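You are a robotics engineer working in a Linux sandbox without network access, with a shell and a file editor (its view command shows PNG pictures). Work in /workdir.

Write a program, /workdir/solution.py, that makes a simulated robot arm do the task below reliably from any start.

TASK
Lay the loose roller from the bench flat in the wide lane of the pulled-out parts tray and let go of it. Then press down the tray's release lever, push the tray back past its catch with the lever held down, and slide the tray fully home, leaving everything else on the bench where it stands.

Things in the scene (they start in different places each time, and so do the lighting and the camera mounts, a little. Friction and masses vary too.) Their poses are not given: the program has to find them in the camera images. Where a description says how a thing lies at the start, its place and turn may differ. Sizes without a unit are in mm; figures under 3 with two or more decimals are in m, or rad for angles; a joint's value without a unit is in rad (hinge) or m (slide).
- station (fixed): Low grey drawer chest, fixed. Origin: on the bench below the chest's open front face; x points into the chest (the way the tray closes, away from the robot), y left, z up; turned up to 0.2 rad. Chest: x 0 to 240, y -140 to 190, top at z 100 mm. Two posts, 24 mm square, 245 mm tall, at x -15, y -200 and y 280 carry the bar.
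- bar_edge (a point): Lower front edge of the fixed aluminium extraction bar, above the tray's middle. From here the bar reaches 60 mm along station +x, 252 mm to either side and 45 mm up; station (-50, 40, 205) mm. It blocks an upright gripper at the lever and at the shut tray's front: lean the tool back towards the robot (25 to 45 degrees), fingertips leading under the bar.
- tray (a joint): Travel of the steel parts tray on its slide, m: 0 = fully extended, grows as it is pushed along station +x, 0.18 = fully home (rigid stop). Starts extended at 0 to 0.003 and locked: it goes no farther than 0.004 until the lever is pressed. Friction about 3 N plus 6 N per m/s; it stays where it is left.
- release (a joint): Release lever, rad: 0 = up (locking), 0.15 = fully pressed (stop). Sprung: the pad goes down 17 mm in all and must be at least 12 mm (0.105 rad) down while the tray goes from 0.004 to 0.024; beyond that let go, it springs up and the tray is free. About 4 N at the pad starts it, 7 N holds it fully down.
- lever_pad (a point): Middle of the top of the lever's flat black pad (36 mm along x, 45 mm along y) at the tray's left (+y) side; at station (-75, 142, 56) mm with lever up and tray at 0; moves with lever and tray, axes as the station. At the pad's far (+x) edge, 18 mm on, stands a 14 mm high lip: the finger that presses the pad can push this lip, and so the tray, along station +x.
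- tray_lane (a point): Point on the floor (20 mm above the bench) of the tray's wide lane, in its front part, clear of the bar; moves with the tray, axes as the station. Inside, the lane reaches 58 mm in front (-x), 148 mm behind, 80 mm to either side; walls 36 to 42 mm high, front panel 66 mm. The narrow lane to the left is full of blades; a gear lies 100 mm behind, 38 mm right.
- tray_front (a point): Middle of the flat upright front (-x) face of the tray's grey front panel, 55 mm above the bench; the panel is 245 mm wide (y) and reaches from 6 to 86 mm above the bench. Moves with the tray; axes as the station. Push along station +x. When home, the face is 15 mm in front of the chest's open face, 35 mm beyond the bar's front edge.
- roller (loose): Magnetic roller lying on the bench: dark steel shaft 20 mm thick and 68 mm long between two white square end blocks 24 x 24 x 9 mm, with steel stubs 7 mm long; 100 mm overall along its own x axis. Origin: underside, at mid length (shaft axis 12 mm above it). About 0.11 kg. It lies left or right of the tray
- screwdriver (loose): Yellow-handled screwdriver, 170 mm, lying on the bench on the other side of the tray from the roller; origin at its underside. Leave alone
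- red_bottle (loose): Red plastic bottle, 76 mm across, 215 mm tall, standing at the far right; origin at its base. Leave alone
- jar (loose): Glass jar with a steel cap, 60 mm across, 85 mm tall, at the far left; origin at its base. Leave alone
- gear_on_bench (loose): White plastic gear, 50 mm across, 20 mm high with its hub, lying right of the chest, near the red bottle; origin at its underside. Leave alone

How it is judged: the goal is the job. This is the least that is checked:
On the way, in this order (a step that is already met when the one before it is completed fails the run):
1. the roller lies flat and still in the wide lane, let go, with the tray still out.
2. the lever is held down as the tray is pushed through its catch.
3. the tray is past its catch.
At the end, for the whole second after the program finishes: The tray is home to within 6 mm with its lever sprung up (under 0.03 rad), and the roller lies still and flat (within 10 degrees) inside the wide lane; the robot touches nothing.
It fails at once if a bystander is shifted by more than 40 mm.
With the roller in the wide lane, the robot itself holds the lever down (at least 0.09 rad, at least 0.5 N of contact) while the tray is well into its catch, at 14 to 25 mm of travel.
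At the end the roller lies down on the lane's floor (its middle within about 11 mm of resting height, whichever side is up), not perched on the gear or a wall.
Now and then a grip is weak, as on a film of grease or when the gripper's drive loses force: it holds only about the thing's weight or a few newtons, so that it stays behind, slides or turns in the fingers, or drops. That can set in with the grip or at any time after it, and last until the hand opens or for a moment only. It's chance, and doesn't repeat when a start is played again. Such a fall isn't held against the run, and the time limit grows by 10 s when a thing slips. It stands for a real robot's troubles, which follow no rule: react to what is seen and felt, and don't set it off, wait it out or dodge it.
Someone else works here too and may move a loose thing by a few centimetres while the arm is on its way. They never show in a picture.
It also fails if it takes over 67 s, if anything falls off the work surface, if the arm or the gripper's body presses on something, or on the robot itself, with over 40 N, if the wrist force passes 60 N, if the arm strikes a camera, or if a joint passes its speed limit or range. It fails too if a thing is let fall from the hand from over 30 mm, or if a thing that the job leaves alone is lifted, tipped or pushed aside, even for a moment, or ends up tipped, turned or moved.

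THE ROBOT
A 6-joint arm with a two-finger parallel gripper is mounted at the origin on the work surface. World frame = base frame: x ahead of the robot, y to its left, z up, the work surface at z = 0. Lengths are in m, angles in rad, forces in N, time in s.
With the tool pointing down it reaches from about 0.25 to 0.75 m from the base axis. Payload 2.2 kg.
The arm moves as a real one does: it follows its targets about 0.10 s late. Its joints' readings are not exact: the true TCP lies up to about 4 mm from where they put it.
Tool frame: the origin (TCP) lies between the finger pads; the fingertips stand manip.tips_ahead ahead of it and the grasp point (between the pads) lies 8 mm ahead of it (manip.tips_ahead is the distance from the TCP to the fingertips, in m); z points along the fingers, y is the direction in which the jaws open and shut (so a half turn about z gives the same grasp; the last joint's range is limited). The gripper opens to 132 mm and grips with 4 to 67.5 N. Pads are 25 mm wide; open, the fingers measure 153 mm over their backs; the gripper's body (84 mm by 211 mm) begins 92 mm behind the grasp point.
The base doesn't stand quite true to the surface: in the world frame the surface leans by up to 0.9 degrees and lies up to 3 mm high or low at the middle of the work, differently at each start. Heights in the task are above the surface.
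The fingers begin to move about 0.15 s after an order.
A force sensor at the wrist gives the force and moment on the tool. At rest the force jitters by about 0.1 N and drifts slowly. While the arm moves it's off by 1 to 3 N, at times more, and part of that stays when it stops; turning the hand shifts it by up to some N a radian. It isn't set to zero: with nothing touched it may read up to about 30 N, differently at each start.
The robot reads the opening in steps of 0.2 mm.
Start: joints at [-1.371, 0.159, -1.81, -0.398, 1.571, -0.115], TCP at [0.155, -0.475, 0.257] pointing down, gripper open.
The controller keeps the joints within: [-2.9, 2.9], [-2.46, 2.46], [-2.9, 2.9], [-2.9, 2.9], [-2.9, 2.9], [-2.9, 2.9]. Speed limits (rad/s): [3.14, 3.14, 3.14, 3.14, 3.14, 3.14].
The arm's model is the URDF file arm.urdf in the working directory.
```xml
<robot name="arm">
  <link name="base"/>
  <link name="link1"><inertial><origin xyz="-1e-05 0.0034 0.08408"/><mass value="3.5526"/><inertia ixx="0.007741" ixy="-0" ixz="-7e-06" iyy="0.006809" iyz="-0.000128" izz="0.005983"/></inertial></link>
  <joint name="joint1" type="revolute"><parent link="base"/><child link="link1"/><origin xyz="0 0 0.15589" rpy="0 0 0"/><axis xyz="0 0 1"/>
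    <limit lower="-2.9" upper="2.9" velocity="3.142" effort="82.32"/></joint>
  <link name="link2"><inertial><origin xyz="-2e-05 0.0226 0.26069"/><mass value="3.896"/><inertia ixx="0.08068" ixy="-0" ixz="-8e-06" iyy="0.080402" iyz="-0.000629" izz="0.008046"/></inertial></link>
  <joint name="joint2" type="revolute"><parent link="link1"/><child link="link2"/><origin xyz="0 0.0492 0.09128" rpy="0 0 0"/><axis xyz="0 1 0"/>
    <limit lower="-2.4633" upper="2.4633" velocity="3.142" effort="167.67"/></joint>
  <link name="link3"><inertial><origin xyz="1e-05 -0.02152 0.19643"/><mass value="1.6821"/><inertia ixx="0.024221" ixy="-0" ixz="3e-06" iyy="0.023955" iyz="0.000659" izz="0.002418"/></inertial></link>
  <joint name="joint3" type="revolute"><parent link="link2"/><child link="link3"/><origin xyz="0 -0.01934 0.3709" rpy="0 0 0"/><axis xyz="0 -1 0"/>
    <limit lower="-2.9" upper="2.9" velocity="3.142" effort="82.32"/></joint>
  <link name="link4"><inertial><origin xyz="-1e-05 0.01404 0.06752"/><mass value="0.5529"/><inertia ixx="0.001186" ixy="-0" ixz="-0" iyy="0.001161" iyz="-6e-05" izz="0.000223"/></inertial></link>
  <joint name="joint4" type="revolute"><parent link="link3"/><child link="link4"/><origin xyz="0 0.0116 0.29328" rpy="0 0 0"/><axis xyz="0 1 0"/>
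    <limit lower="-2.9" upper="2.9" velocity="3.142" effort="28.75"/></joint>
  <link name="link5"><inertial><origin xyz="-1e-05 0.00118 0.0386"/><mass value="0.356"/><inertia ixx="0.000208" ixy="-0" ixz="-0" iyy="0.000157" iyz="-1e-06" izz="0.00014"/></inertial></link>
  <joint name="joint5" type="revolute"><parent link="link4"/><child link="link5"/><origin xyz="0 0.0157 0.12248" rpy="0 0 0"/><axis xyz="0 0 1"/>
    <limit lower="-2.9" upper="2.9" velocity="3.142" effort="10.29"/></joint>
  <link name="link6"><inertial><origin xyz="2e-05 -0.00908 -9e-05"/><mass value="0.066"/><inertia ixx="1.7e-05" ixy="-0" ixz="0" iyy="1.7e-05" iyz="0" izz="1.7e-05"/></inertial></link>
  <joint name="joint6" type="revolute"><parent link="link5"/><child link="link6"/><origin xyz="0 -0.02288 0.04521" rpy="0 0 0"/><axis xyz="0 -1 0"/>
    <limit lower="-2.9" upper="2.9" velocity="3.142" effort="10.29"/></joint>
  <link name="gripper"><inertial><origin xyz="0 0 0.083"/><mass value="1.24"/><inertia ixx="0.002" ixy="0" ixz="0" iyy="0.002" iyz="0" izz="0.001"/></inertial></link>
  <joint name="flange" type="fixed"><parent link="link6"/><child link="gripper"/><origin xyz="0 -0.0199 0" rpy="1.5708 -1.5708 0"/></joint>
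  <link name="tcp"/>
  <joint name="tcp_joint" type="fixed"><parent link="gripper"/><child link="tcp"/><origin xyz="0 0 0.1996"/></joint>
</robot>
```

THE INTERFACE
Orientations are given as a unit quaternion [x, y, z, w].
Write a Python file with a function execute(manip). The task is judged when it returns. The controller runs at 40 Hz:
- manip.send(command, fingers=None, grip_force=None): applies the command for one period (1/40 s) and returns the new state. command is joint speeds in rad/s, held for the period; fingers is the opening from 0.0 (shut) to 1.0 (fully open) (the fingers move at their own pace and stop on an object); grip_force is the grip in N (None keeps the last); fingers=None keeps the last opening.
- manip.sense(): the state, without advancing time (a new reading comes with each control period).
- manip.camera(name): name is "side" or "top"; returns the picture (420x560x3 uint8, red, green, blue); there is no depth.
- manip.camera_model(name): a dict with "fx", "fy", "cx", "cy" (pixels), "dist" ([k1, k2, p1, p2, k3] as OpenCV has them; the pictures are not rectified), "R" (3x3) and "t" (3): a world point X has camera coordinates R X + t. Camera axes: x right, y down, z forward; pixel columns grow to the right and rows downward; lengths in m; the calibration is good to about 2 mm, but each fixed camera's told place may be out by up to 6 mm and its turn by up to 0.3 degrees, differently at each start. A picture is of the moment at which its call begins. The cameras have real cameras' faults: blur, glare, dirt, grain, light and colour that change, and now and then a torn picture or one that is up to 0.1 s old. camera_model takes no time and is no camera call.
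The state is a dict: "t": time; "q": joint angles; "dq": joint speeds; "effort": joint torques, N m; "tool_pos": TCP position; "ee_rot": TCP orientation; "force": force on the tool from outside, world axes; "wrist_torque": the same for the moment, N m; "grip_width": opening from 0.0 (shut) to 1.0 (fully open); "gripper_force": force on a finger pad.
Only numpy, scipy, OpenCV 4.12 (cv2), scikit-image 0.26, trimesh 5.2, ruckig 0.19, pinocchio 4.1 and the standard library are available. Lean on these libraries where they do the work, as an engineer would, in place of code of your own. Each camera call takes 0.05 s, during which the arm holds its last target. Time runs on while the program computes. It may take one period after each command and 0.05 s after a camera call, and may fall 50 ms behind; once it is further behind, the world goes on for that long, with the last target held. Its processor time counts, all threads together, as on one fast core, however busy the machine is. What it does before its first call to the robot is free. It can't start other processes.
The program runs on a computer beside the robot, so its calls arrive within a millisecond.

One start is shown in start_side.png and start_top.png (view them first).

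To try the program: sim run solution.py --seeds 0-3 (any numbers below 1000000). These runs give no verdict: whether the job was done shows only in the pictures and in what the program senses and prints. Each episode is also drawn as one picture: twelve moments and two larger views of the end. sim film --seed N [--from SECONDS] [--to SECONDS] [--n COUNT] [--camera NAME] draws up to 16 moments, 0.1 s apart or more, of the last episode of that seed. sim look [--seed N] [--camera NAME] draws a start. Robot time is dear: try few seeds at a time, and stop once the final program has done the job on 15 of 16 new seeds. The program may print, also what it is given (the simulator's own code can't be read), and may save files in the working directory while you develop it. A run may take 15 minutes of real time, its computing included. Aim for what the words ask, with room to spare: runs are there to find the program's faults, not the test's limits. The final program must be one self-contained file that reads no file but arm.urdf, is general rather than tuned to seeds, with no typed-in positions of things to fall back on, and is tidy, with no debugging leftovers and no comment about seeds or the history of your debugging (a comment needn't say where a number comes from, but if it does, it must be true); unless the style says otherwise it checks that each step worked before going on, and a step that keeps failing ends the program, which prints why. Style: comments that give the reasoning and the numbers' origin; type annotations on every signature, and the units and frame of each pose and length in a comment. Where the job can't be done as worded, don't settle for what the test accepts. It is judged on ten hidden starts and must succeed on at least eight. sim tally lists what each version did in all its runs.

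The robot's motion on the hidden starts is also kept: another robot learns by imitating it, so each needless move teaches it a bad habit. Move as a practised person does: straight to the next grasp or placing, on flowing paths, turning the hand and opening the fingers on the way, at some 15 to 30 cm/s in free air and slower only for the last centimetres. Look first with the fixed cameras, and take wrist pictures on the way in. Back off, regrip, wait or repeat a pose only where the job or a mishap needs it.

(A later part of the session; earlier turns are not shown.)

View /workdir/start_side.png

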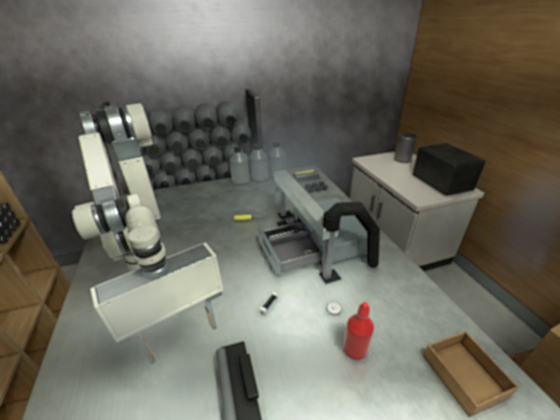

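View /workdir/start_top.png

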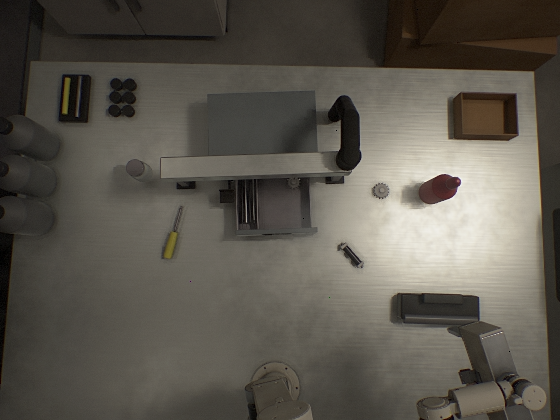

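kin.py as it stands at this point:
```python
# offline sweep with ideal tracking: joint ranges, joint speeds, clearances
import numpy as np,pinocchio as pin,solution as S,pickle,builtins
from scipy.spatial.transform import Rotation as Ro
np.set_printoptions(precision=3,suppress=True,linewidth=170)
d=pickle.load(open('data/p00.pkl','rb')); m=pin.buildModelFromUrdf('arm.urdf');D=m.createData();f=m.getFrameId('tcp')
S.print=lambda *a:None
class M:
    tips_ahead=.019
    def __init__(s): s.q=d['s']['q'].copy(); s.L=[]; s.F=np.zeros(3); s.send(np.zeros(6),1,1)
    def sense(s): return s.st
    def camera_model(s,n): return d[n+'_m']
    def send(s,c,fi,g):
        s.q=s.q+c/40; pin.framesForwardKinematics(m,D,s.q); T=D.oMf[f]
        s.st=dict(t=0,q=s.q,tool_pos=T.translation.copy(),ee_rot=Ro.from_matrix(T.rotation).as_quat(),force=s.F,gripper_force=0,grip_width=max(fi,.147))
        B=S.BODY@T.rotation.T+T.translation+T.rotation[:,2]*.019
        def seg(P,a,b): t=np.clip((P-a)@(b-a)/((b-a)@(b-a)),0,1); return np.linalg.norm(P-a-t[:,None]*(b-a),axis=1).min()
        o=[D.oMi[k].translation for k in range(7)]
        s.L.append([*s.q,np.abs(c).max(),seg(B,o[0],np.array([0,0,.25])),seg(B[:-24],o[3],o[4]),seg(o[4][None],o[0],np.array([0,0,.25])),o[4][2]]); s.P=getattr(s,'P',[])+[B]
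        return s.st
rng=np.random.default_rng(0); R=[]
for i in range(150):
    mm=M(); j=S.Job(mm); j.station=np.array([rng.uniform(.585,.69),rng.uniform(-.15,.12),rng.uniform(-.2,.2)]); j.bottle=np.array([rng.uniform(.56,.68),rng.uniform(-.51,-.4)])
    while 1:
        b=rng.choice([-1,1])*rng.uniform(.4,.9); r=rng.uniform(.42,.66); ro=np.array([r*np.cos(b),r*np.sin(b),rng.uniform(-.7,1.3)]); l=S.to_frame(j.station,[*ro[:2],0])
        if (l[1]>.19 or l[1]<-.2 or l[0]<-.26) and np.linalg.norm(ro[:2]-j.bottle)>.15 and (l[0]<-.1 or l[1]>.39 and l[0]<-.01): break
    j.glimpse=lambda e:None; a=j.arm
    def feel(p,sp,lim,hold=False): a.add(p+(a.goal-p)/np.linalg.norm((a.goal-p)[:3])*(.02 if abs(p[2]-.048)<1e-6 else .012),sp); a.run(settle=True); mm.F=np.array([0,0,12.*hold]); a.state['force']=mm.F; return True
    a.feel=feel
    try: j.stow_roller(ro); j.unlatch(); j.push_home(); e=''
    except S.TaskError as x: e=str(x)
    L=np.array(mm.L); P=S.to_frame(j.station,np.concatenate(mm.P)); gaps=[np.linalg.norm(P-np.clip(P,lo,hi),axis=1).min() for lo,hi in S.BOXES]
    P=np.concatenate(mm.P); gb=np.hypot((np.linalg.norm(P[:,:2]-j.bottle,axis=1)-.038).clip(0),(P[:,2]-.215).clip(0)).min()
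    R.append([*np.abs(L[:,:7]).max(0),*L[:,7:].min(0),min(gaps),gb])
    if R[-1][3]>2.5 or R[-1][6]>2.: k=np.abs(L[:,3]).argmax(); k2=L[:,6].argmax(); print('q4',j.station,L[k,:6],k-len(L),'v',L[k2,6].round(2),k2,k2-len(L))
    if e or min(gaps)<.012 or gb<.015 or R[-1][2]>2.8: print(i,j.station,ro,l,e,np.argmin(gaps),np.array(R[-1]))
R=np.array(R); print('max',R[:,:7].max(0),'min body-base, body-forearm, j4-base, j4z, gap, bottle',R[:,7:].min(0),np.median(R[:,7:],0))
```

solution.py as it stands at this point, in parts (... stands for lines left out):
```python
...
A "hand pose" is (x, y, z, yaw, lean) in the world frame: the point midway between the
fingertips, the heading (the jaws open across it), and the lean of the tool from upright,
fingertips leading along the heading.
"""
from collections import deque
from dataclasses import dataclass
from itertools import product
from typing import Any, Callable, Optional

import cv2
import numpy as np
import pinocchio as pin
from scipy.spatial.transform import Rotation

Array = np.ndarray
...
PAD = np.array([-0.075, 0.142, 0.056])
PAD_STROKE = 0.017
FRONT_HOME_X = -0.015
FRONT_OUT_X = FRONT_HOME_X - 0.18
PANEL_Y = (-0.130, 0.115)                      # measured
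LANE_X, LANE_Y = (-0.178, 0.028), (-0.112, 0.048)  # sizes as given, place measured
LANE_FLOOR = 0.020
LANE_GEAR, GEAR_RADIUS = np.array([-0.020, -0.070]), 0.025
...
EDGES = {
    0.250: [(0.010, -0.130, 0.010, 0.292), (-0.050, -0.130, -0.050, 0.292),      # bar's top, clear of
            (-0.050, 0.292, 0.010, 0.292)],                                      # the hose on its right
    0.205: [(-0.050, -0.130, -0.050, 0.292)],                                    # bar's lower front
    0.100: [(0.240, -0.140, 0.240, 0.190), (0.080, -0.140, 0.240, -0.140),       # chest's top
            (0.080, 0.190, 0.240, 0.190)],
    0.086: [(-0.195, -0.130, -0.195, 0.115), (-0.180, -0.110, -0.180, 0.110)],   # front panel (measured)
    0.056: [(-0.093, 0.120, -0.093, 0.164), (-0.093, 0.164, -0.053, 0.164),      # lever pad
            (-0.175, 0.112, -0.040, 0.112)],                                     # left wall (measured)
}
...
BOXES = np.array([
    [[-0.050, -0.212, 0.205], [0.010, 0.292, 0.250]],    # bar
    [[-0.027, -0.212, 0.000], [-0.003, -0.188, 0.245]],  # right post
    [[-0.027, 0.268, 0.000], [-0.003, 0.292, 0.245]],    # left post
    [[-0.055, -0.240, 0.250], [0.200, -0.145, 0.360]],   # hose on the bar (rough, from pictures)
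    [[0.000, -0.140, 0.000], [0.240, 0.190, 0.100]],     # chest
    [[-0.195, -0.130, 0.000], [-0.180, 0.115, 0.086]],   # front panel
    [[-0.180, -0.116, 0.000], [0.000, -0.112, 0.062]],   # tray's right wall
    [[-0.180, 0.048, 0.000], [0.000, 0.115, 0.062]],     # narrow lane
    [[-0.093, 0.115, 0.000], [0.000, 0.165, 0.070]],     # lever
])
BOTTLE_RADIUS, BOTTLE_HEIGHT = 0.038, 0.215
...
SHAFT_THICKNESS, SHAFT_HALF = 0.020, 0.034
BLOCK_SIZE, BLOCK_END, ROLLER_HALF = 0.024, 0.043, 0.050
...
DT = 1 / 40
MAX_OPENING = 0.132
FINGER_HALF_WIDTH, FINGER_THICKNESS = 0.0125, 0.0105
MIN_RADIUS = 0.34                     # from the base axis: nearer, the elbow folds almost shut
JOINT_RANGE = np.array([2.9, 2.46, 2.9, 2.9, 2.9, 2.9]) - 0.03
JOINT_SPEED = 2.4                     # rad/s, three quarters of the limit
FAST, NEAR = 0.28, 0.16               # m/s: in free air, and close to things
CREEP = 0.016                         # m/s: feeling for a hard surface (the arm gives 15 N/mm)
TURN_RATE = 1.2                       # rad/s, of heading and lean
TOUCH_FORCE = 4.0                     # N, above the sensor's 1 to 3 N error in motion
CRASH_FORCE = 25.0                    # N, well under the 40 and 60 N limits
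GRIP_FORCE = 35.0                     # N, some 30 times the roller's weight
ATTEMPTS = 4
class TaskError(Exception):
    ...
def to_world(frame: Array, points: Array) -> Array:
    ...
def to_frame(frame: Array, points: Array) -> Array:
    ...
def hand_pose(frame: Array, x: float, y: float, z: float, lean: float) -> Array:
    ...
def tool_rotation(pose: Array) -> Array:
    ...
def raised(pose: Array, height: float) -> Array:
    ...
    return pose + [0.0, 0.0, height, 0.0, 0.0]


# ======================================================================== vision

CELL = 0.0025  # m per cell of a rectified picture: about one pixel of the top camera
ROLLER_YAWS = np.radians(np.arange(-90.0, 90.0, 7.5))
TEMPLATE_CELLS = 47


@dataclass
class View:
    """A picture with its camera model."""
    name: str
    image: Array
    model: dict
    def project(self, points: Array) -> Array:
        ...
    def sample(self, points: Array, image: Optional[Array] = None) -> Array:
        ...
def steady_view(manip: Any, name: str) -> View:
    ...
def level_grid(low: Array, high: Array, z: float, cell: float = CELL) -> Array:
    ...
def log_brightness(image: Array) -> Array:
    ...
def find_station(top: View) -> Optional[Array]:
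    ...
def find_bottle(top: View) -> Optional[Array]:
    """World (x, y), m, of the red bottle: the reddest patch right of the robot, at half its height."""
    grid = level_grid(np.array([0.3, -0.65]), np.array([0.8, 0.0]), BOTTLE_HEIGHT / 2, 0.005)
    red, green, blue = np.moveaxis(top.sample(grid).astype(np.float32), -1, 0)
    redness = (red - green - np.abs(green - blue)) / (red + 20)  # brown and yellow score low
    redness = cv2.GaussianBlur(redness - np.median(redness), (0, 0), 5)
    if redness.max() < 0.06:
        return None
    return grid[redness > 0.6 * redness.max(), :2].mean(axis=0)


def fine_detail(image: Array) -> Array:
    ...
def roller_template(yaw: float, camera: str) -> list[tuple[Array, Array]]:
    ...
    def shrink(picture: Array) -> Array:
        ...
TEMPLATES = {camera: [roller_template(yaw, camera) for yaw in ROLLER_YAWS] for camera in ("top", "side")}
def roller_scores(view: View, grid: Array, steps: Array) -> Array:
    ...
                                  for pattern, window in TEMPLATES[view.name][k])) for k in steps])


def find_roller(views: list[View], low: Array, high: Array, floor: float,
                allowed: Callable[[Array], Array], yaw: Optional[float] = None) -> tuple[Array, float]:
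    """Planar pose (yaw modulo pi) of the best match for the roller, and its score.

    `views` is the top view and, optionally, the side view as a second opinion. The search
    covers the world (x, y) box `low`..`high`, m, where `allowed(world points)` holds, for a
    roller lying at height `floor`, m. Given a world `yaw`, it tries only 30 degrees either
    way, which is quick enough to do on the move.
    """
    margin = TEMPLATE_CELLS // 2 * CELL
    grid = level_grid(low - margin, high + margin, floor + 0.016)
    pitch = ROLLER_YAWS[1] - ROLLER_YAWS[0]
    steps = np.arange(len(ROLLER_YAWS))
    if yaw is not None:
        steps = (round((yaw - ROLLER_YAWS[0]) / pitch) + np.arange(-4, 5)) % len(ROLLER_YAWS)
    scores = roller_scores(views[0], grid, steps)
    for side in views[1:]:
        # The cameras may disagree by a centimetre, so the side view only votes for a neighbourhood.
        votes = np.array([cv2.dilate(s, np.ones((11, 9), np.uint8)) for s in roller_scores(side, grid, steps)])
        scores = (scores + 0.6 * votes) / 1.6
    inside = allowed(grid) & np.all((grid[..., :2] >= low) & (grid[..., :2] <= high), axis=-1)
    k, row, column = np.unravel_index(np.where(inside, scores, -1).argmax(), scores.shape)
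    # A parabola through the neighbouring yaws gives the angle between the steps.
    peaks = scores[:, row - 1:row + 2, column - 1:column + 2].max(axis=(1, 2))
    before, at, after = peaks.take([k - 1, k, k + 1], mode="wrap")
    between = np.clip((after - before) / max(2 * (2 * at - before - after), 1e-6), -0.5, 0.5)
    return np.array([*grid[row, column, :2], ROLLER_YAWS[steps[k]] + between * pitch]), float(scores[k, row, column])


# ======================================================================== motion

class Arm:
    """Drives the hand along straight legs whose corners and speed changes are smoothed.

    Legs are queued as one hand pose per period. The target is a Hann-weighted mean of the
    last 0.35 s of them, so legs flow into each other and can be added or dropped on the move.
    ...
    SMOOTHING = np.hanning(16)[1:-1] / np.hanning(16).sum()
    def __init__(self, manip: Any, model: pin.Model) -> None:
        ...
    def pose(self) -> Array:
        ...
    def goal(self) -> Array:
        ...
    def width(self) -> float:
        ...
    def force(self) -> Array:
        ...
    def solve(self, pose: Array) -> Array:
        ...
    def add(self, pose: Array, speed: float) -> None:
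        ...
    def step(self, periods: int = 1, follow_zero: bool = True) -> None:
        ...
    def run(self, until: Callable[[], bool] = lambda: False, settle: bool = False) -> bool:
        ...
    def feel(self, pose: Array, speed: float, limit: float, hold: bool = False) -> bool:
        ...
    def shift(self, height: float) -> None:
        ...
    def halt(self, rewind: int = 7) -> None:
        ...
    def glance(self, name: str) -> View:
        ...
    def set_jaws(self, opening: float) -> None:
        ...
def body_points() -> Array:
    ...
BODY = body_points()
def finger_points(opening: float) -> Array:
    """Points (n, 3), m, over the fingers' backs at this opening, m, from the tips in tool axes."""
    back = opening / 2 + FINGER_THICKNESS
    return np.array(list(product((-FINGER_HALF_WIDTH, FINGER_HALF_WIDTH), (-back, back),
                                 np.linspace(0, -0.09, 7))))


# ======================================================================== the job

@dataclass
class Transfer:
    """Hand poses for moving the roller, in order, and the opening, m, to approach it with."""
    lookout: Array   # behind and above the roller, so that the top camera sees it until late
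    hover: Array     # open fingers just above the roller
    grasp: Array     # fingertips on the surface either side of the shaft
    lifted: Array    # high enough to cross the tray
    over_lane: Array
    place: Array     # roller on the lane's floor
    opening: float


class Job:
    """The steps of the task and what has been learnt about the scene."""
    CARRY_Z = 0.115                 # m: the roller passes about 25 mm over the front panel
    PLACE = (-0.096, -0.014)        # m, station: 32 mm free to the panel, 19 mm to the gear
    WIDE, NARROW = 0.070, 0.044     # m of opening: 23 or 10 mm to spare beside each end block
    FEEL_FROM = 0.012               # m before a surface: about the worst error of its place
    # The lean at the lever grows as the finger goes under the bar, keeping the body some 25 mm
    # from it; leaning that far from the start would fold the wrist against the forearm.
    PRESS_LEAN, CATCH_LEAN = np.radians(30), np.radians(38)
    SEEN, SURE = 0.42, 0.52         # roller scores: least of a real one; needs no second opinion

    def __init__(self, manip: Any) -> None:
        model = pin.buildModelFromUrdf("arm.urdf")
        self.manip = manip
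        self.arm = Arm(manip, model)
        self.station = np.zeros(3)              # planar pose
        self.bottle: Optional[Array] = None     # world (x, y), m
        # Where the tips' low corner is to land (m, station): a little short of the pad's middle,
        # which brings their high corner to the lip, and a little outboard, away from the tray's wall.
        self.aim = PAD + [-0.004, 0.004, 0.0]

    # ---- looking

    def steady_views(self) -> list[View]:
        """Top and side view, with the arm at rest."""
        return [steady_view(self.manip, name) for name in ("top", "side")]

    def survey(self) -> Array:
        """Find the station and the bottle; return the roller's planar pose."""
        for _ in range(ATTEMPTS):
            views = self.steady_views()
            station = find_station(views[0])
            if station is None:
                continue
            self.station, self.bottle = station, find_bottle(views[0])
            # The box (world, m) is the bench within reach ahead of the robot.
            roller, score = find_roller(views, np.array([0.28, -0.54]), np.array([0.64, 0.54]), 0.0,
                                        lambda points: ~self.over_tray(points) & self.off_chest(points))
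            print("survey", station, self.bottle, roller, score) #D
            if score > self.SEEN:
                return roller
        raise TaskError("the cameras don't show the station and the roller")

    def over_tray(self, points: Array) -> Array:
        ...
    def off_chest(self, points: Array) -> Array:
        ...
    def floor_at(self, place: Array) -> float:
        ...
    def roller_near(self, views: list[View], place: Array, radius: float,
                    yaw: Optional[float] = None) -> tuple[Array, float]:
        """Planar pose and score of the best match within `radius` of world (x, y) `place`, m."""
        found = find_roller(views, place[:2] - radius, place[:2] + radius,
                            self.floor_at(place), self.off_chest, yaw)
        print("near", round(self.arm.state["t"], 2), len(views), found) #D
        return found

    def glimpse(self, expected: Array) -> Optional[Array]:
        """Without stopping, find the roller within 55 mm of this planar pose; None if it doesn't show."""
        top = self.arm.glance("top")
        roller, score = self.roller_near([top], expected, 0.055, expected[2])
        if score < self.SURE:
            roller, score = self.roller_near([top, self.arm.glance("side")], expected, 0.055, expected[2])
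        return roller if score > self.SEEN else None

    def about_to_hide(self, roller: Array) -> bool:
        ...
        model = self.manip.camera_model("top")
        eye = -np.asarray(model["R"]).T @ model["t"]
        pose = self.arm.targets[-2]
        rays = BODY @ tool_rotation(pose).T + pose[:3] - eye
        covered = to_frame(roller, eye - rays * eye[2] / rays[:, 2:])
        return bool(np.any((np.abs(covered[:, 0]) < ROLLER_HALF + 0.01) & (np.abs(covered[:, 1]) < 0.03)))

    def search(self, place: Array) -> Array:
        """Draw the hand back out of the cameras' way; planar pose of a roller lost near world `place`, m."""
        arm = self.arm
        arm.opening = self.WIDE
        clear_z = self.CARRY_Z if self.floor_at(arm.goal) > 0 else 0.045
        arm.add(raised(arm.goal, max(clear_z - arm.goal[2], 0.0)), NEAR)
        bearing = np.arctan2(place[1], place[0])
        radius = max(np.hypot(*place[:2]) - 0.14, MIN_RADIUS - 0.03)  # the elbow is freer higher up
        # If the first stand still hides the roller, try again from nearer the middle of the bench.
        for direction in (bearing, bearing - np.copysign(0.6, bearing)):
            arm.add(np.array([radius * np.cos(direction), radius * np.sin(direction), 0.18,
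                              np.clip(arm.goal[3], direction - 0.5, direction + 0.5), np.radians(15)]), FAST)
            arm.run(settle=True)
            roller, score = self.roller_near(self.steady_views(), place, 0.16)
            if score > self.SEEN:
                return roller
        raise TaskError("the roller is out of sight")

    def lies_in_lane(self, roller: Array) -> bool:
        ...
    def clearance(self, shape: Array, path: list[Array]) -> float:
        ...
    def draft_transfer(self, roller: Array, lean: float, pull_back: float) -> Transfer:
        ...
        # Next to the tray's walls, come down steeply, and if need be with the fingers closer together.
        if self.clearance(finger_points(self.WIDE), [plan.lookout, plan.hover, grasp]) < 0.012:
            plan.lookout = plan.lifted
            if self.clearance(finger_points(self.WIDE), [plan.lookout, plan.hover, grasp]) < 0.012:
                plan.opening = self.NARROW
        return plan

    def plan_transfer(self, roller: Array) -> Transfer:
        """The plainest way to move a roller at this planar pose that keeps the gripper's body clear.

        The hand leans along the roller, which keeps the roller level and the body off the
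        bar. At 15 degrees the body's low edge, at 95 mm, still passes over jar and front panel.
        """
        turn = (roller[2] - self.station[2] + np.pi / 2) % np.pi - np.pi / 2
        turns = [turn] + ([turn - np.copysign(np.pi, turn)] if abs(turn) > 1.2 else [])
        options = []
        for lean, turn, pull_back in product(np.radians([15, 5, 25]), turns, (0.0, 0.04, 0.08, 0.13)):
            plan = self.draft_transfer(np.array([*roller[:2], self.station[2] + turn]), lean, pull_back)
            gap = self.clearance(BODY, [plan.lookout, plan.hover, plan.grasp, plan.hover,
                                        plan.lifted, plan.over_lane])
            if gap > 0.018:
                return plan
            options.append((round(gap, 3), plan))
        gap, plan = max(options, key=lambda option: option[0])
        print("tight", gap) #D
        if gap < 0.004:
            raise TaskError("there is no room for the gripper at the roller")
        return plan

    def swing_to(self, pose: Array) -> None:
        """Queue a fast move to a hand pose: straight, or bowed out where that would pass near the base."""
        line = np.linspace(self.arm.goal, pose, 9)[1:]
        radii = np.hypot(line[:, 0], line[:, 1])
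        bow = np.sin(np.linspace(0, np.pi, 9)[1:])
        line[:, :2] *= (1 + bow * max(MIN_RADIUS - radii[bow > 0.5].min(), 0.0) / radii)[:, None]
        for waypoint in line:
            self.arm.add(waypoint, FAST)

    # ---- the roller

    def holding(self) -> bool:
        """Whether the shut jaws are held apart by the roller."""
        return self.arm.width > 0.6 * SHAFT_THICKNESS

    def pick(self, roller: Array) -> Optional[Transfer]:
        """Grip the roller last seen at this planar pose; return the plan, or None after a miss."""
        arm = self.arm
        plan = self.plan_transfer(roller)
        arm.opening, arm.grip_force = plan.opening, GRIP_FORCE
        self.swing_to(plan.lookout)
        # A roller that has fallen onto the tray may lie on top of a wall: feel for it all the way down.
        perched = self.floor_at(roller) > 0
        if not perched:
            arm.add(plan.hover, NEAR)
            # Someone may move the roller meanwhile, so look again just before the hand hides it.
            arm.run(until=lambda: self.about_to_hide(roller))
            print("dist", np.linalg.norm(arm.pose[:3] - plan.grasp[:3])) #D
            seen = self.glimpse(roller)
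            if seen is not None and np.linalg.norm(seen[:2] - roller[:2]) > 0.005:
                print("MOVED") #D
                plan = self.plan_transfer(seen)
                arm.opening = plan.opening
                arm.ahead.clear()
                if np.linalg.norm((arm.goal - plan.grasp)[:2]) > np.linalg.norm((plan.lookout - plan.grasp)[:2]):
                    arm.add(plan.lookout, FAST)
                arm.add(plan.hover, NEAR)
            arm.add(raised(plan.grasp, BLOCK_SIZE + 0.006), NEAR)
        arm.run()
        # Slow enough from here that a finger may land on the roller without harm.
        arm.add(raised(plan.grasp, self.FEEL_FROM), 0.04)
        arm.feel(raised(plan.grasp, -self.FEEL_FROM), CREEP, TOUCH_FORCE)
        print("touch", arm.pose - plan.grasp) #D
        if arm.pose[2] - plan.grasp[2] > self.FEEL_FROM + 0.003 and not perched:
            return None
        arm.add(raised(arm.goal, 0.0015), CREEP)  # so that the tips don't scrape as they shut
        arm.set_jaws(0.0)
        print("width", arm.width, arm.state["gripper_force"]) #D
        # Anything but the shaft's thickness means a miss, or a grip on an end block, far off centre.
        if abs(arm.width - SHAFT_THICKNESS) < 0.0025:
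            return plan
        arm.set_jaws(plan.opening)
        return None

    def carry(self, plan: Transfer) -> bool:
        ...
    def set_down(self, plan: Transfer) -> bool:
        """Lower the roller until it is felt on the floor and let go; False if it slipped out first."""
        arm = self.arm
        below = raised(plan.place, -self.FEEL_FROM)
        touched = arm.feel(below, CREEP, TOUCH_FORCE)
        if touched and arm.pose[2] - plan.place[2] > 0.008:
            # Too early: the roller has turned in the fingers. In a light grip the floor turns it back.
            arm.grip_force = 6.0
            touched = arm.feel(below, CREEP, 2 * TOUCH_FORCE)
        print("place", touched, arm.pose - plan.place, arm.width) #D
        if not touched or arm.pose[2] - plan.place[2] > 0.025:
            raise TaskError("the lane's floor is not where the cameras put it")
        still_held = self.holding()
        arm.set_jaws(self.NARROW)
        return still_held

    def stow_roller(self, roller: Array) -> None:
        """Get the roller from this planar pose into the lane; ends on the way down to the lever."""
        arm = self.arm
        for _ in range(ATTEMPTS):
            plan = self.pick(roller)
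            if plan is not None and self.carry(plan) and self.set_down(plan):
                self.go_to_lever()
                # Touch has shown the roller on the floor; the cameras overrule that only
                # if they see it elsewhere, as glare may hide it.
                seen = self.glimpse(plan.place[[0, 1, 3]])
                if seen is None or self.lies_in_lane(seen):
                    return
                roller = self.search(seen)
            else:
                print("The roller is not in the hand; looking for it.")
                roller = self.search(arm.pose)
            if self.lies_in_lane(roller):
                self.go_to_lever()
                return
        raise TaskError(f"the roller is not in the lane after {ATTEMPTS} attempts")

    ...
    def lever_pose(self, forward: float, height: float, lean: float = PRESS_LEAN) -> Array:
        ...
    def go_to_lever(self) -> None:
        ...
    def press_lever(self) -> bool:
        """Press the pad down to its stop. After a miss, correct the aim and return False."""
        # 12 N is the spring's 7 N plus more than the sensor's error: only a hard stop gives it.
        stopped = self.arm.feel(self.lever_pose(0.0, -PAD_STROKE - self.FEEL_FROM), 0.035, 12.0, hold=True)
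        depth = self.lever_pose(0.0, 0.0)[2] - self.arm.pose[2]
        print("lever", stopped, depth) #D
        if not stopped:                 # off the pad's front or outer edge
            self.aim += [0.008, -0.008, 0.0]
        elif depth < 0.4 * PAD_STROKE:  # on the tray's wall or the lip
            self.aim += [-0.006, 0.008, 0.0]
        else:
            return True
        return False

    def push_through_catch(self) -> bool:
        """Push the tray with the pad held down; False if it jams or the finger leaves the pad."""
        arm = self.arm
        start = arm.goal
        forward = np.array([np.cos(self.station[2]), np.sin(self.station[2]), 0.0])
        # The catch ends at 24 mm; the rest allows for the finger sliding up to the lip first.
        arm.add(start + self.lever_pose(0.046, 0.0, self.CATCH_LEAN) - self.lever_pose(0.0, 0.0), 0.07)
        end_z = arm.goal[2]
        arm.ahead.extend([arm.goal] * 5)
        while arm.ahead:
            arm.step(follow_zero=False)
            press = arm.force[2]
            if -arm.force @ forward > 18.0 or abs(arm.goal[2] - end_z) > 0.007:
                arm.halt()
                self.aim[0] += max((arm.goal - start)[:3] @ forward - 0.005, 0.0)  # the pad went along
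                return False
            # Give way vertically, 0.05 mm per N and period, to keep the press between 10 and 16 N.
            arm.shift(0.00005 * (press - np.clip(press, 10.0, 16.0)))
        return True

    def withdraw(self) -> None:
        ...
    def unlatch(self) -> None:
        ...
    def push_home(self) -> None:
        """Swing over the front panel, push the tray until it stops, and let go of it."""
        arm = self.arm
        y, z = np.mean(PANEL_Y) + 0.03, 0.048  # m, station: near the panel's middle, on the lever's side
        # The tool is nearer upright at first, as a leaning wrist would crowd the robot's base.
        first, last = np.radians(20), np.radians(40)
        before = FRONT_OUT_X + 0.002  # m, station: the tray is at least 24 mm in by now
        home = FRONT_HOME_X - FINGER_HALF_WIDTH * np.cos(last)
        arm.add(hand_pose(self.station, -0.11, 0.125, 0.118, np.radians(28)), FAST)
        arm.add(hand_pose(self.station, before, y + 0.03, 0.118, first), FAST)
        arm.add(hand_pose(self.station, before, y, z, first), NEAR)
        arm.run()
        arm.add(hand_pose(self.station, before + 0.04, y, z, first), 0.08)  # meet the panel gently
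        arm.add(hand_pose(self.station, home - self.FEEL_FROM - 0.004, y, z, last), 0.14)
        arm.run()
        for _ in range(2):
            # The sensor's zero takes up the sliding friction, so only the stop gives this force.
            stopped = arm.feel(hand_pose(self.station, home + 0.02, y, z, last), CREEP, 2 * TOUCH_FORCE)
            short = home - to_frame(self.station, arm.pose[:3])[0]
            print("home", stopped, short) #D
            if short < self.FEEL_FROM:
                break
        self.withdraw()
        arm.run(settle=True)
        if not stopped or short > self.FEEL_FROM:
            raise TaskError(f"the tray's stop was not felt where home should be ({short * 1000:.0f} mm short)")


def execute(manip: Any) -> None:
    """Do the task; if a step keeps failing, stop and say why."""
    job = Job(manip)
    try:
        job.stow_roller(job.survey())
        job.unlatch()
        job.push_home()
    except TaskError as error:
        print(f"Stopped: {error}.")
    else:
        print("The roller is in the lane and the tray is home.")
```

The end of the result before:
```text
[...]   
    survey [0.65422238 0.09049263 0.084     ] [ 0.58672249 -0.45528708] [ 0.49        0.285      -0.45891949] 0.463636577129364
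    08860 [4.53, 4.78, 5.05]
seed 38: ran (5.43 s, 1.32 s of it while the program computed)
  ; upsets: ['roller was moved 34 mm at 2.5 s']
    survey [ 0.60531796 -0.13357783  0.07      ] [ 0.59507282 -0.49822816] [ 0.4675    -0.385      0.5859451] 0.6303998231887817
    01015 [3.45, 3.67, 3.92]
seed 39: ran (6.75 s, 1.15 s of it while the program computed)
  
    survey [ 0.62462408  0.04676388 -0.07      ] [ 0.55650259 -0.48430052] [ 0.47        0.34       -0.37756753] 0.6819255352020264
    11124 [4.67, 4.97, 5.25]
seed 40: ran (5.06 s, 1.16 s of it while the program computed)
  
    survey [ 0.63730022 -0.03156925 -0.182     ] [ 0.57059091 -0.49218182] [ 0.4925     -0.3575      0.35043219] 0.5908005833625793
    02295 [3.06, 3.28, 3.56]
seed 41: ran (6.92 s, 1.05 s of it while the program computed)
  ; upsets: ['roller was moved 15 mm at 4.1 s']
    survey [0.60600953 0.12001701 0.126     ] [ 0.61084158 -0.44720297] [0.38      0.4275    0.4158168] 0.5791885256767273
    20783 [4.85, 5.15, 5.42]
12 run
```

```bash
cd /workdir; cat > tr.py <<'E'
import pickle,glob,numpy as np,cv2,solution as S,time
np.set_printoptions(precision=0,suppress=True)
def track(b,n,r,R=.05):
    half=S.TEMPLATE_CELLS//2*S.CELL; k=round(R/S.CELL)
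    grid=S.level_grid(r[:2]-half-R,r[:2]+half+R+S.CELL/2,.016)
    B,N=(S.fine_detail(cv2.GaussianBlur(S.log_brightness(v.sample(grid)),(0,0),.7)) for v in(b,n))
    l=S.to_frame(r,grid[k:-k,k:-k]); w=((abs(l[...,0])<.054)&(abs(l[...,1])<(.02 if b.name=='top' else .03))).astype(np.float32)
    s=cv2.matchTemplate(N,B[k:-k,k:-k],cv2.TM_CCORR_NORMED,mask=w); i=np.unravel_index(s.argmax(),s.shape)
    return (np.array(i)-k)*2.5,s.max()
o=[]
for f in sorted(glob.glob('appr/*')):
    d=pickle.load(open(f,'rb')); V=[S.View(*v) for v in d['views']]; line=f[5:10]; row=[]
    for st in d['out']:
        for v,(dist,t,im) in zip(V,st):
            n=S.View(v.name,im,v.model); t0=time.time(); e,s=track(v,n,d['r']); line+=' | %s%3.0f %4.0f%4.0f %.2f'%(v.name[0],dist*1e3,*e,s)
            row.append(n.sample(S.level_grid(d['r'][:2]-.1,d['r'][:2]+.0999,.016,.00125)))
    print(line,'%.3f'%(time.time()-t0)); o.append(np.hstack(row))
cv2.imwrite('/tmp/a.png',np.hstack([np.vstack(o[:6]),np.vstack(o[6:])])[...,::-1])
E
python3 tr.py
```

View /tmp/a.png

```text
01015 | t147    5 -35 0.89 | s130    5 -35 0.88 | t112    5 -32 0.77 | s 96    5 -32 0.89 | t 75    5 -32 0.78 | s 60    5 -35 0.80 0.008
02295 | t148    0   0 0.99 | s131    0   0 1.00 | t112    0   0 0.99 | s 97    0   0 0.93 | t 73    0   0 0.98 | s 58    2  -2 0.42 0.007
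04886 | t148    0   0 0.98 | s132    0   0 0.99 | t114    0   0 0.89 | s 98    0   0 0.95 | t 73    0   0 0.92 | s 59    0   0 0.81 0.008
06310 | t145   18   2 0.91 | s127   18   2 0.87 | t109   20   2 0.88 | s 93   18   2 0.84 | t 72   18   2 0.52 | s 58   38  -5 0.47 0.006
07580 | t150    0   0 0.99 | s134    0   0 1.00 | t112    0   0 0.99 | s 96    0   0 0.92 | t 75    0   0 0.98 | s 61    0   0 0.53 0.007
08860 | t147    0   0 0.99 | s134    0  -2 0.97 | t114    0   0 0.98 | s 98    0  -2 0.94 | t 74    0   0 0.76 | s 59    0  -2 0.82 0.007
11124 | t150    0   0 0.97 | s138    0   0 0.98 | t114    0   0 0.99 | s 98    0   0 0.99 | t 74    0   0 0.96 | s 59    0  -2 0.94 0.007
19194 | t149    0  18 0.83 | s140    0  22 0.75 | t111    0  18 0.77 | s 96    0  22 0.75 | t 75    0  18 0.62 | s 61   35  38 0.51 0.007
20783 | t149    2 -15 0.89 | s138    2 -15 0.93 | t114    2 -15 0.88 | s 98    2 -15 0.93 | t 74   22  -5 0.55 | s 59    2 -20 0.90 0.007
21094 | t149    2 -22 0.86 | s133    5 -18 0.92 | t112    5 -20 0.53 | s 97    5 -18 0.90 | t 73    5 -20 0.39 | s 59    5 -18 0.89 0.007
25967 | t150    0   0 0.97 | s141    0   0 1.00 | t115    0   0 0.50 | s 99    0   0 0.99 | t 75    0   0 0.52 | s 60    0   0 0.99 0.006
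28182 | t150    0   0 0.64 | s137    0   0 1.00 | t115    5  -2 0.45 | s 99    0   0 0.99 | t 74    0  -2 0.36 | s 59    0   0 0.97 0.007
```

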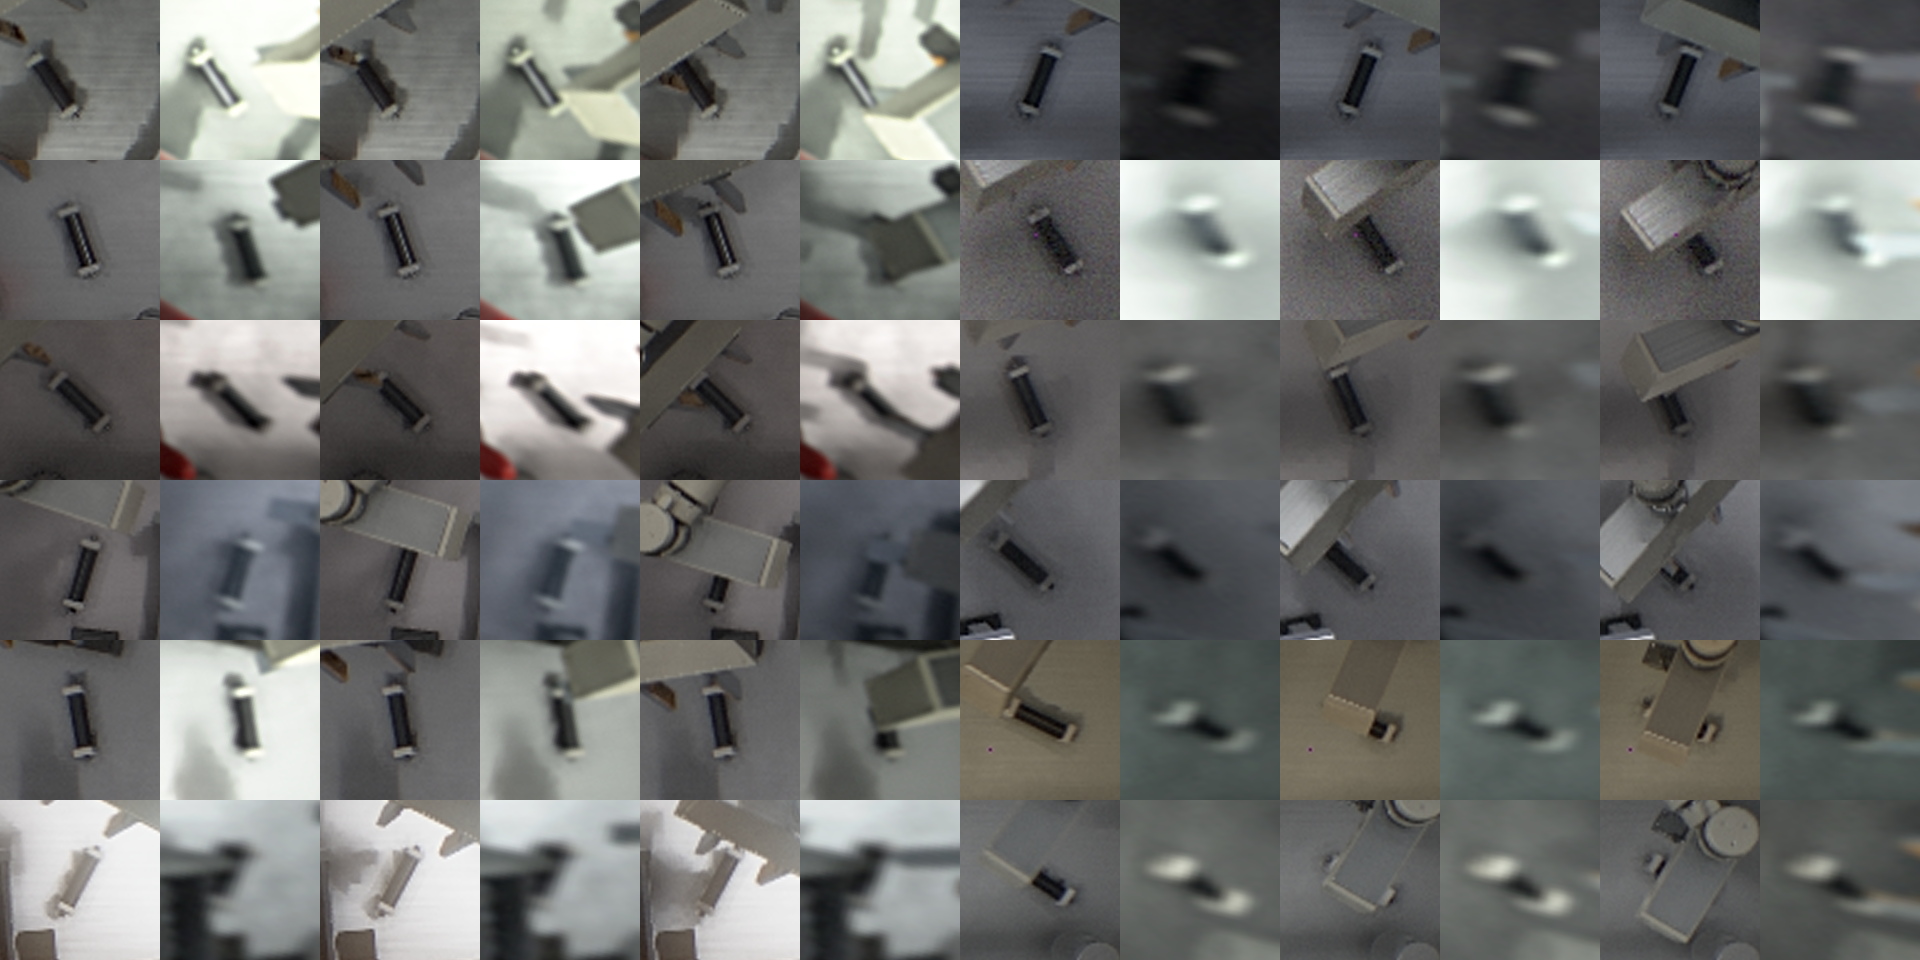

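```bash
cd /workdir; python3 - <<'E'
s=open('solution.py').read()
def rep(a,b):
    global s
    assert s.count(a)==1,a
    s=s.replace(a,b)
def between(a,b,new):
    global s
    i=s.index(a); j=s.index(b,i); s=s[:i]+new+s[j:]
rep("""# ======================================================================== motion""",'''def track_roller(before: View, now: View, roller: Array) -> tuple[Array, float]:
    """New planar pose of a roller that `before` shows at this one, and the correlation there.

    Matching its own earlier looks, in the same light, stands up to the hand in the picture
    better than the template does. It follows shifts of up to 50 mm, but no turn.
    """
    cells = round(0.05 / CELL)
    reach = (TEMPLATE_CELLS // 2 + cells) * CELL
    grid = level_grid(roller[:2] - reach, roller[:2] + reach + CELL / 2, ROLLER_SEEN_AT)
    old, new = (fine_detail(cv2.GaussianBlur(log_brightness(view.sample(grid)), (0, 0), 0.7))
                for view in (before, now))
    patch = np.s_[cells:-cells, cells:-cells]
    along, across, _ = np.moveaxis(np.abs(to_frame(roller, grid[patch])), -1, 0)
    mask = ((along < ROLLER_HALF + 0.004) & (across < 0.024)).astype(np.float32)
    scores = np.nan_to_num(cv2.matchTemplate(new, old[patch], cv2.TM_CCORR_NORMED, mask=mask), posinf=0.0)
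    shift = (np.array(np.unravel_index(scores.argmax(), scores.shape)) - cells) * CELL
    return roller + [*shift, 0.0], float(scores.max())


# ======================================================================== motion''')
rep("floor + 0.016)","floor + ROLLER_SEEN_AT)")
rep("TEMPLATE_CELLS = 47\n","TEMPLATE_CELLS = 47\nROLLER_SEEN_AT = 0.016  # m above its underside: between its axis and the top of its end blocks\n")
rep("`views` is the top view and, optionally, the side view as a second opinion.","The first view places the roller; any other gives a second opinion.")
rep("""        self.bottle: Optional[Array] = None     # world (x, y), m
""","""        self.bottle: Optional[Array] = None     # world (x, y), m
        self.views: list[View] = []             # top and side, as last seen with the arm at rest
""")
between("    def steady_views(","    def survey(",'''    def look(self) -> None:
        """Renew the top and side view; the arm must be at rest."""
        self.views = [steady_view(self.manip, name) for name in ("top", "side")]

''')
rep("""            views = self.steady_views()
            station = find_station(views[0])""","""            self.look()
            station = find_station(self.views[0])""")
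rep("find_bottle(views[0])","find_bottle(self.views[0])")
rep("find_roller(views, np.array([0.28","find_roller(self.views, np.array([0.28")
between("    def glimpse(","    def search(",'''    def glimpse_roller(self, roller: Array) -> Array:
        """Without stopping, update the roller's planar pose; unchanged if neither camera shows it."""
        best = (roller, 0.6)  # correlation: a roller in clear view gives 0.75 or more
        for before in self.views:
            best = max(best, track_roller(before, self.arm.glance(before.name), roller), key=lambda m: m[1])
            print("track", round(self.arm.state["t"], 2), best) #D
            if best[1] > 0.75:
                break
        return best[0]

    def glimpse_lane(self, place: Array) -> bool:
        """Without stopping, whether either camera shows the roller in the lane, set down at this hand pose."""
        for name in ("top", "side"):
            roller, score = self.roller_near([self.arm.glance(name)], place, 0.04, place[3])
            if score > self.SEEN and self.lies_in_lane(roller):
                return True
        return False

''')
rep('''def search(self, place: Array) -> Array:
        """Draw the hand back out of the cameras' way; planar pose of a roller lost near world `place`, m."""''','''def search(self, place: Array) -> Optional[Array]:
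        """Draw the hand out of the cameras' way; planar pose of a roller near world (x, y) `place`, m."""''')
rep("""            roller, score = self.roller_near(self.steady_views(), place, 0.16)""","""            self.look()
            roller, score = self.roller_near(self.views, place, 0.16)""")
rep("""        raise TaskError("the roller is out of sight")""","        return None")
rep("    SEEN, SURE = 0.42, 0.52         # roller scores: least of a real one; needs no second opinion\n","    SEEN = 0.40                     # least template score of a roller; in glare it gives about 0.45\n")
between("    def plan_transfer(","    def swing_to(",'''    def plan_transfer(self, roller: Array) -> Transfer:
        """The plainest way to move a roller at this planar pose that keeps the gripper's body clear.

        The hand leans along the roller, which keeps the roller level and the body off the
        bar. At 15 degrees the body's low edge, at 95 mm, still passes over jar and front panel.
        Where room is short the hand may head askew, as the shutting jaws turn the roller
        into line, or lean differently, and may draw the roller back as it lifts it.
        """
        def roomiest(plans: Iterable[Transfer], path: Callable[[Transfer], list[Array]]) -> Transfer:
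            """The first plan with 18 mm to spare along its path, or else the best."""
            tried = []
            for plan in plans:
                tried.append((round(self.clearance(BODY, path(plan)), 3), plan))
                if tried[-1][0] >= 0.018:
                    break
            gap, plan = max(tried, key=lambda option: option[0])
            if len(tried) > 1: print("tight", gap, len(tried), plan.grasp) #D
            if gap < 0.005:
                raise TaskError("there is no room for the gripper at the roller")
            return plan

        turn = (roller[2] - self.station[2] + np.pi / 2) % np.pi - np.pi / 2
        squarer = -np.copysign(1.0, turn)
        turns = [turn] + ([turn + squarer * np.pi] if abs(turn) > 1.2 else [])
        leans_and_skews = [(15, 0), (15, 13), (5, 0), (15, -13), (15, 25), (25, 0), (15, -25), (25, 25), (5, 25)]
        grasp = roomiest((self.draft_transfer(np.array([*roller[:2], self.station[2] + turn + squarer * skew]), lean, 0.0)
                          for (lean, skew), turn in product(np.radians(leans_and_skews), turns)),
                         lambda plan: [plan.hover, plan.grasp]).grasp
        return roomiest((self.draft_transfer(grasp[[0, 1, 3]], grasp[4], back) for back in (0.0, 0.04, 0.08, 0.13)),
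                        lambda plan: [plan.lookout, plan.hover, plan.lifted, plan.over_lane])

''')
rep("Any, Callable, Optional","Any, Callable, Iterable, Optional")
rep("""            # Someone may move the roller meanwhile, so look again just before the hand hides it.
            arm.run(until=lambda: self.about_to_hide(roller))
            print("dist", np.linalg.norm(arm.pose[:3] - plan.grasp[:3])) #D
            seen = self.glimpse(roller)
            if seen is not None and np.linalg.norm(seen[:2] - roller[:2]) > 0.005:
""","""            # Someone may move the roller meanwhile, so look again just before the hand hides it.
            arm.run(until=lambda: np.linalg.norm(arm.pose[:3] - plan.grasp[:3]) < 0.14)
            seen = self.glimpse_roller(roller)
            if np.linalg.norm(seen[:2] - roller[:2]) > 0.004:
""")
rep("""                if np.linalg.norm((arm.goal - plan.grasp)[:2]) > np.linalg.norm((plan.lookout - plan.grasp)[:2]):
                    arm.add(plan.lookout, FAST)
""","")
between("            plan = self.pick(roller)\n","        raise TaskError(f\"the roller is not in the lane",'''            plan = self.pick(roller)
            laid = plan is not None and self.carry(plan) and self.set_down(plan)
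            if laid:
                self.go_to_lever()
                if self.glimpse_lane(plan.place):
                    return
            print("The roller isn't where it should be; looking for it.")
            roller = self.search(plan.place if laid else self.arm.pose)
            if roller is None and not laid:
                raise TaskError("the roller is out of sight")
            # If it was felt on the lane's floor and shows nowhere else, glare is hiding it there.
            if roller is None or self.lies_in_lane(roller):
                self.go_to_lever()
                return
''')
rep('''on the way down to the lever."""
        arm = self.arm
''','''on the way down to the lever."""
''')
rep("""        still_held = self.holding()
""","""        still_held = self.holding()
        # The floor shows how high or low the bench lies here, which holds for the lever too.
        self.aim[2] = PAD[2] + np.clip(arm.pose[2] - plan.place[2], -0.005, 0.005)
""")
rep("depth < 0.4 * PAD_STROKE:  # on the tray's wall or the lip","depth < PAD_STROKE / 3:    # on the tray's wall")
rep("between 10 and 16 N","between 12 and 18 N"); rep("np.clip(press, 10.0, 16.0)","np.clip(press, 12.0, 18.0)")
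between("        arm.add(hand_pose(self.station, home - self.FEEL_FROM - 0.004","def execute",'''        arm.add(hand_pose(self.station, home - 0.024, y, z, last), 0.14)
        arm.run()
        arm.add(hand_pose(self.station, home - 0.008, y, z, last), 0.035)
        tolerance = 0.018  # m: the cameras' and the arm's errors added up
        for _ in range(2):
            # The sensor's zero takes up the sliding friction, so only a stop gives this force.
            stopped = arm.feel(hand_pose(self.station, home + 0.025, y, z, last), CREEP, 6.0)
            short = home - to_frame(self.station, arm.pose[:3])[0]
            print("home", stopped, short) #D
            if short < 0.008 or not stopped:  # a stop felt before the creep is tried once more
                break
        self.withdraw()
        arm.run(settle=True)
        if not stopped or short > tolerance:
            raise TaskError(f"the tray's stop was not felt where home should be ({short * 1000:.0f} mm short)")


''')
open('solution.py','w').write(s)
E
sed -i 's/j.glimpse=lambda e:None;/j.glimpse_roller=lambda e:e; j.glimpse_lane=lambda p:True;/; s/>2.5 or R\[-1\]\[6\]>2./>2.6 or R[-1][6]>2.3/; s/range(150)/range(300)/' kin.py; OMP_NUM_THREADS=1 python3 kin.py | tail -12
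cat > marg.py <<'E'
import pickle,glob,numpy as np,solution as S
np.set_printoptions(precision=3,suppress=True)
sets=[]
for f in sorted(glob.glob('data/p*')):
    d=pickle.load(open(f,'rb')); sets.append((f,[S.View(c,np.median(d[c],0).astype(np.uint8),d[c+'_m']) for c in('top','side')]))
for f in sorted(glob.glob('appr/*')): sets.append((f,[S.View(*v) for v in pickle.load(open(f,'rb'))['views']]))
R=[]
for f,V in sets:
    j=S.Job.__new__(S.Job); j.station=S.find_station(V[0]); ok=lambda p:~j.over_tray(p)&j.off_chest(p); lo,hi=np.array([.28,-.54]),np.array([.64,.54])
    r,s=S.find_roller(V,lo,hi,0,ok); r2,s2=S.find_roller(V,lo,hi,0,lambda p:ok(p)&(np.linalg.norm(p[...,:2]-r[:2],axis=-1)>.05)); R.append((s-s2,f,s,s2,r,r2))
for r in sorted(R,key=lambda r:r[0])[:8]: print(r)
print(max(r[3] for r in R))
d=pickle.load(open('logs/74515.pkl','rb')); j.station=np.array([.5965,-.1433,.126]); p=S.to_world(j.station,[-.096,-.014,0])
print(p,S.find_roller([S.View('side',d['pics'][8][2],d['m']['side'])],p[:2]-.04,p[:2]+.04,.02,j.off_chest,.126))
E
python3 marg.py
```

```text
max [1.371 1.082 2.782 2.568 1.973 2.502 1.973] min body-base, body-forearm, j4-base, j4z, gap, bottle [0.2   0.085 0.147 0.14  0.014 0.025] [0.273 0.098 0.197 0.142 0.024 0.202]
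(0.06190630793571472, 'appr/08860.pkl', 0.463636577129364, 0.4017302691936493, array([ 0.49 ,  0.285, -0.459]), array([ 0.485, -0.09 , -1.331]))
(0.10170638561248779, 'data/p02.pkl', 0.47684386372566223, 0.37513747811317444, array([0.53 , 0.382, 0.284]), array([ 0.39 , -0.368, -0.313]))
(0.1100320816040039, 'data/p12.pkl', 0.4648953378200531, 0.3548632562160492, array([ 0.435,  0.415, -0.243]), array([ 0.44 , -0.1  , -1.633]))
(0.13389679789543152, 'data/p17.pkl', 0.5851888656616211, 0.4512920677661896, array([0.345, 0.4  , 0.095]), array([ 0.513,  0.012, -1.596]))
(0.21694064140319824, 'appr/20783.pkl', 0.5791885256767273, 0.36224788427352905, array([0.38 , 0.427, 0.416]), array([0.598, 0.525, 1.484]))
(0.2170078158378601, 'data/p09.pkl', 0.5805554389953613, 0.3635476231575012, array([ 0.533,  0.26 , -0.4  ]), array([ 0.425, -0.373, -0.179]))
(0.22290518879890442, 'appr/02295.pkl', 0.5908005833625793, 0.3678953945636749, array([ 0.493, -0.358,  0.35 ]), array([ 0.593,  0.38 , -1.531]))
(0.24450966715812683, 'appr/01015.pkl', 0.6303998231887817, 0.3858901560306549, array([ 0.468, -0.385,  0.586]), array([ 0.413,  0.317, -0.341]))
0.4512920677661896
[ 0.503 -0.169  0.   ] (array([ 0.498, -0.164,  0.204]), 0.6734732389450073)
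```

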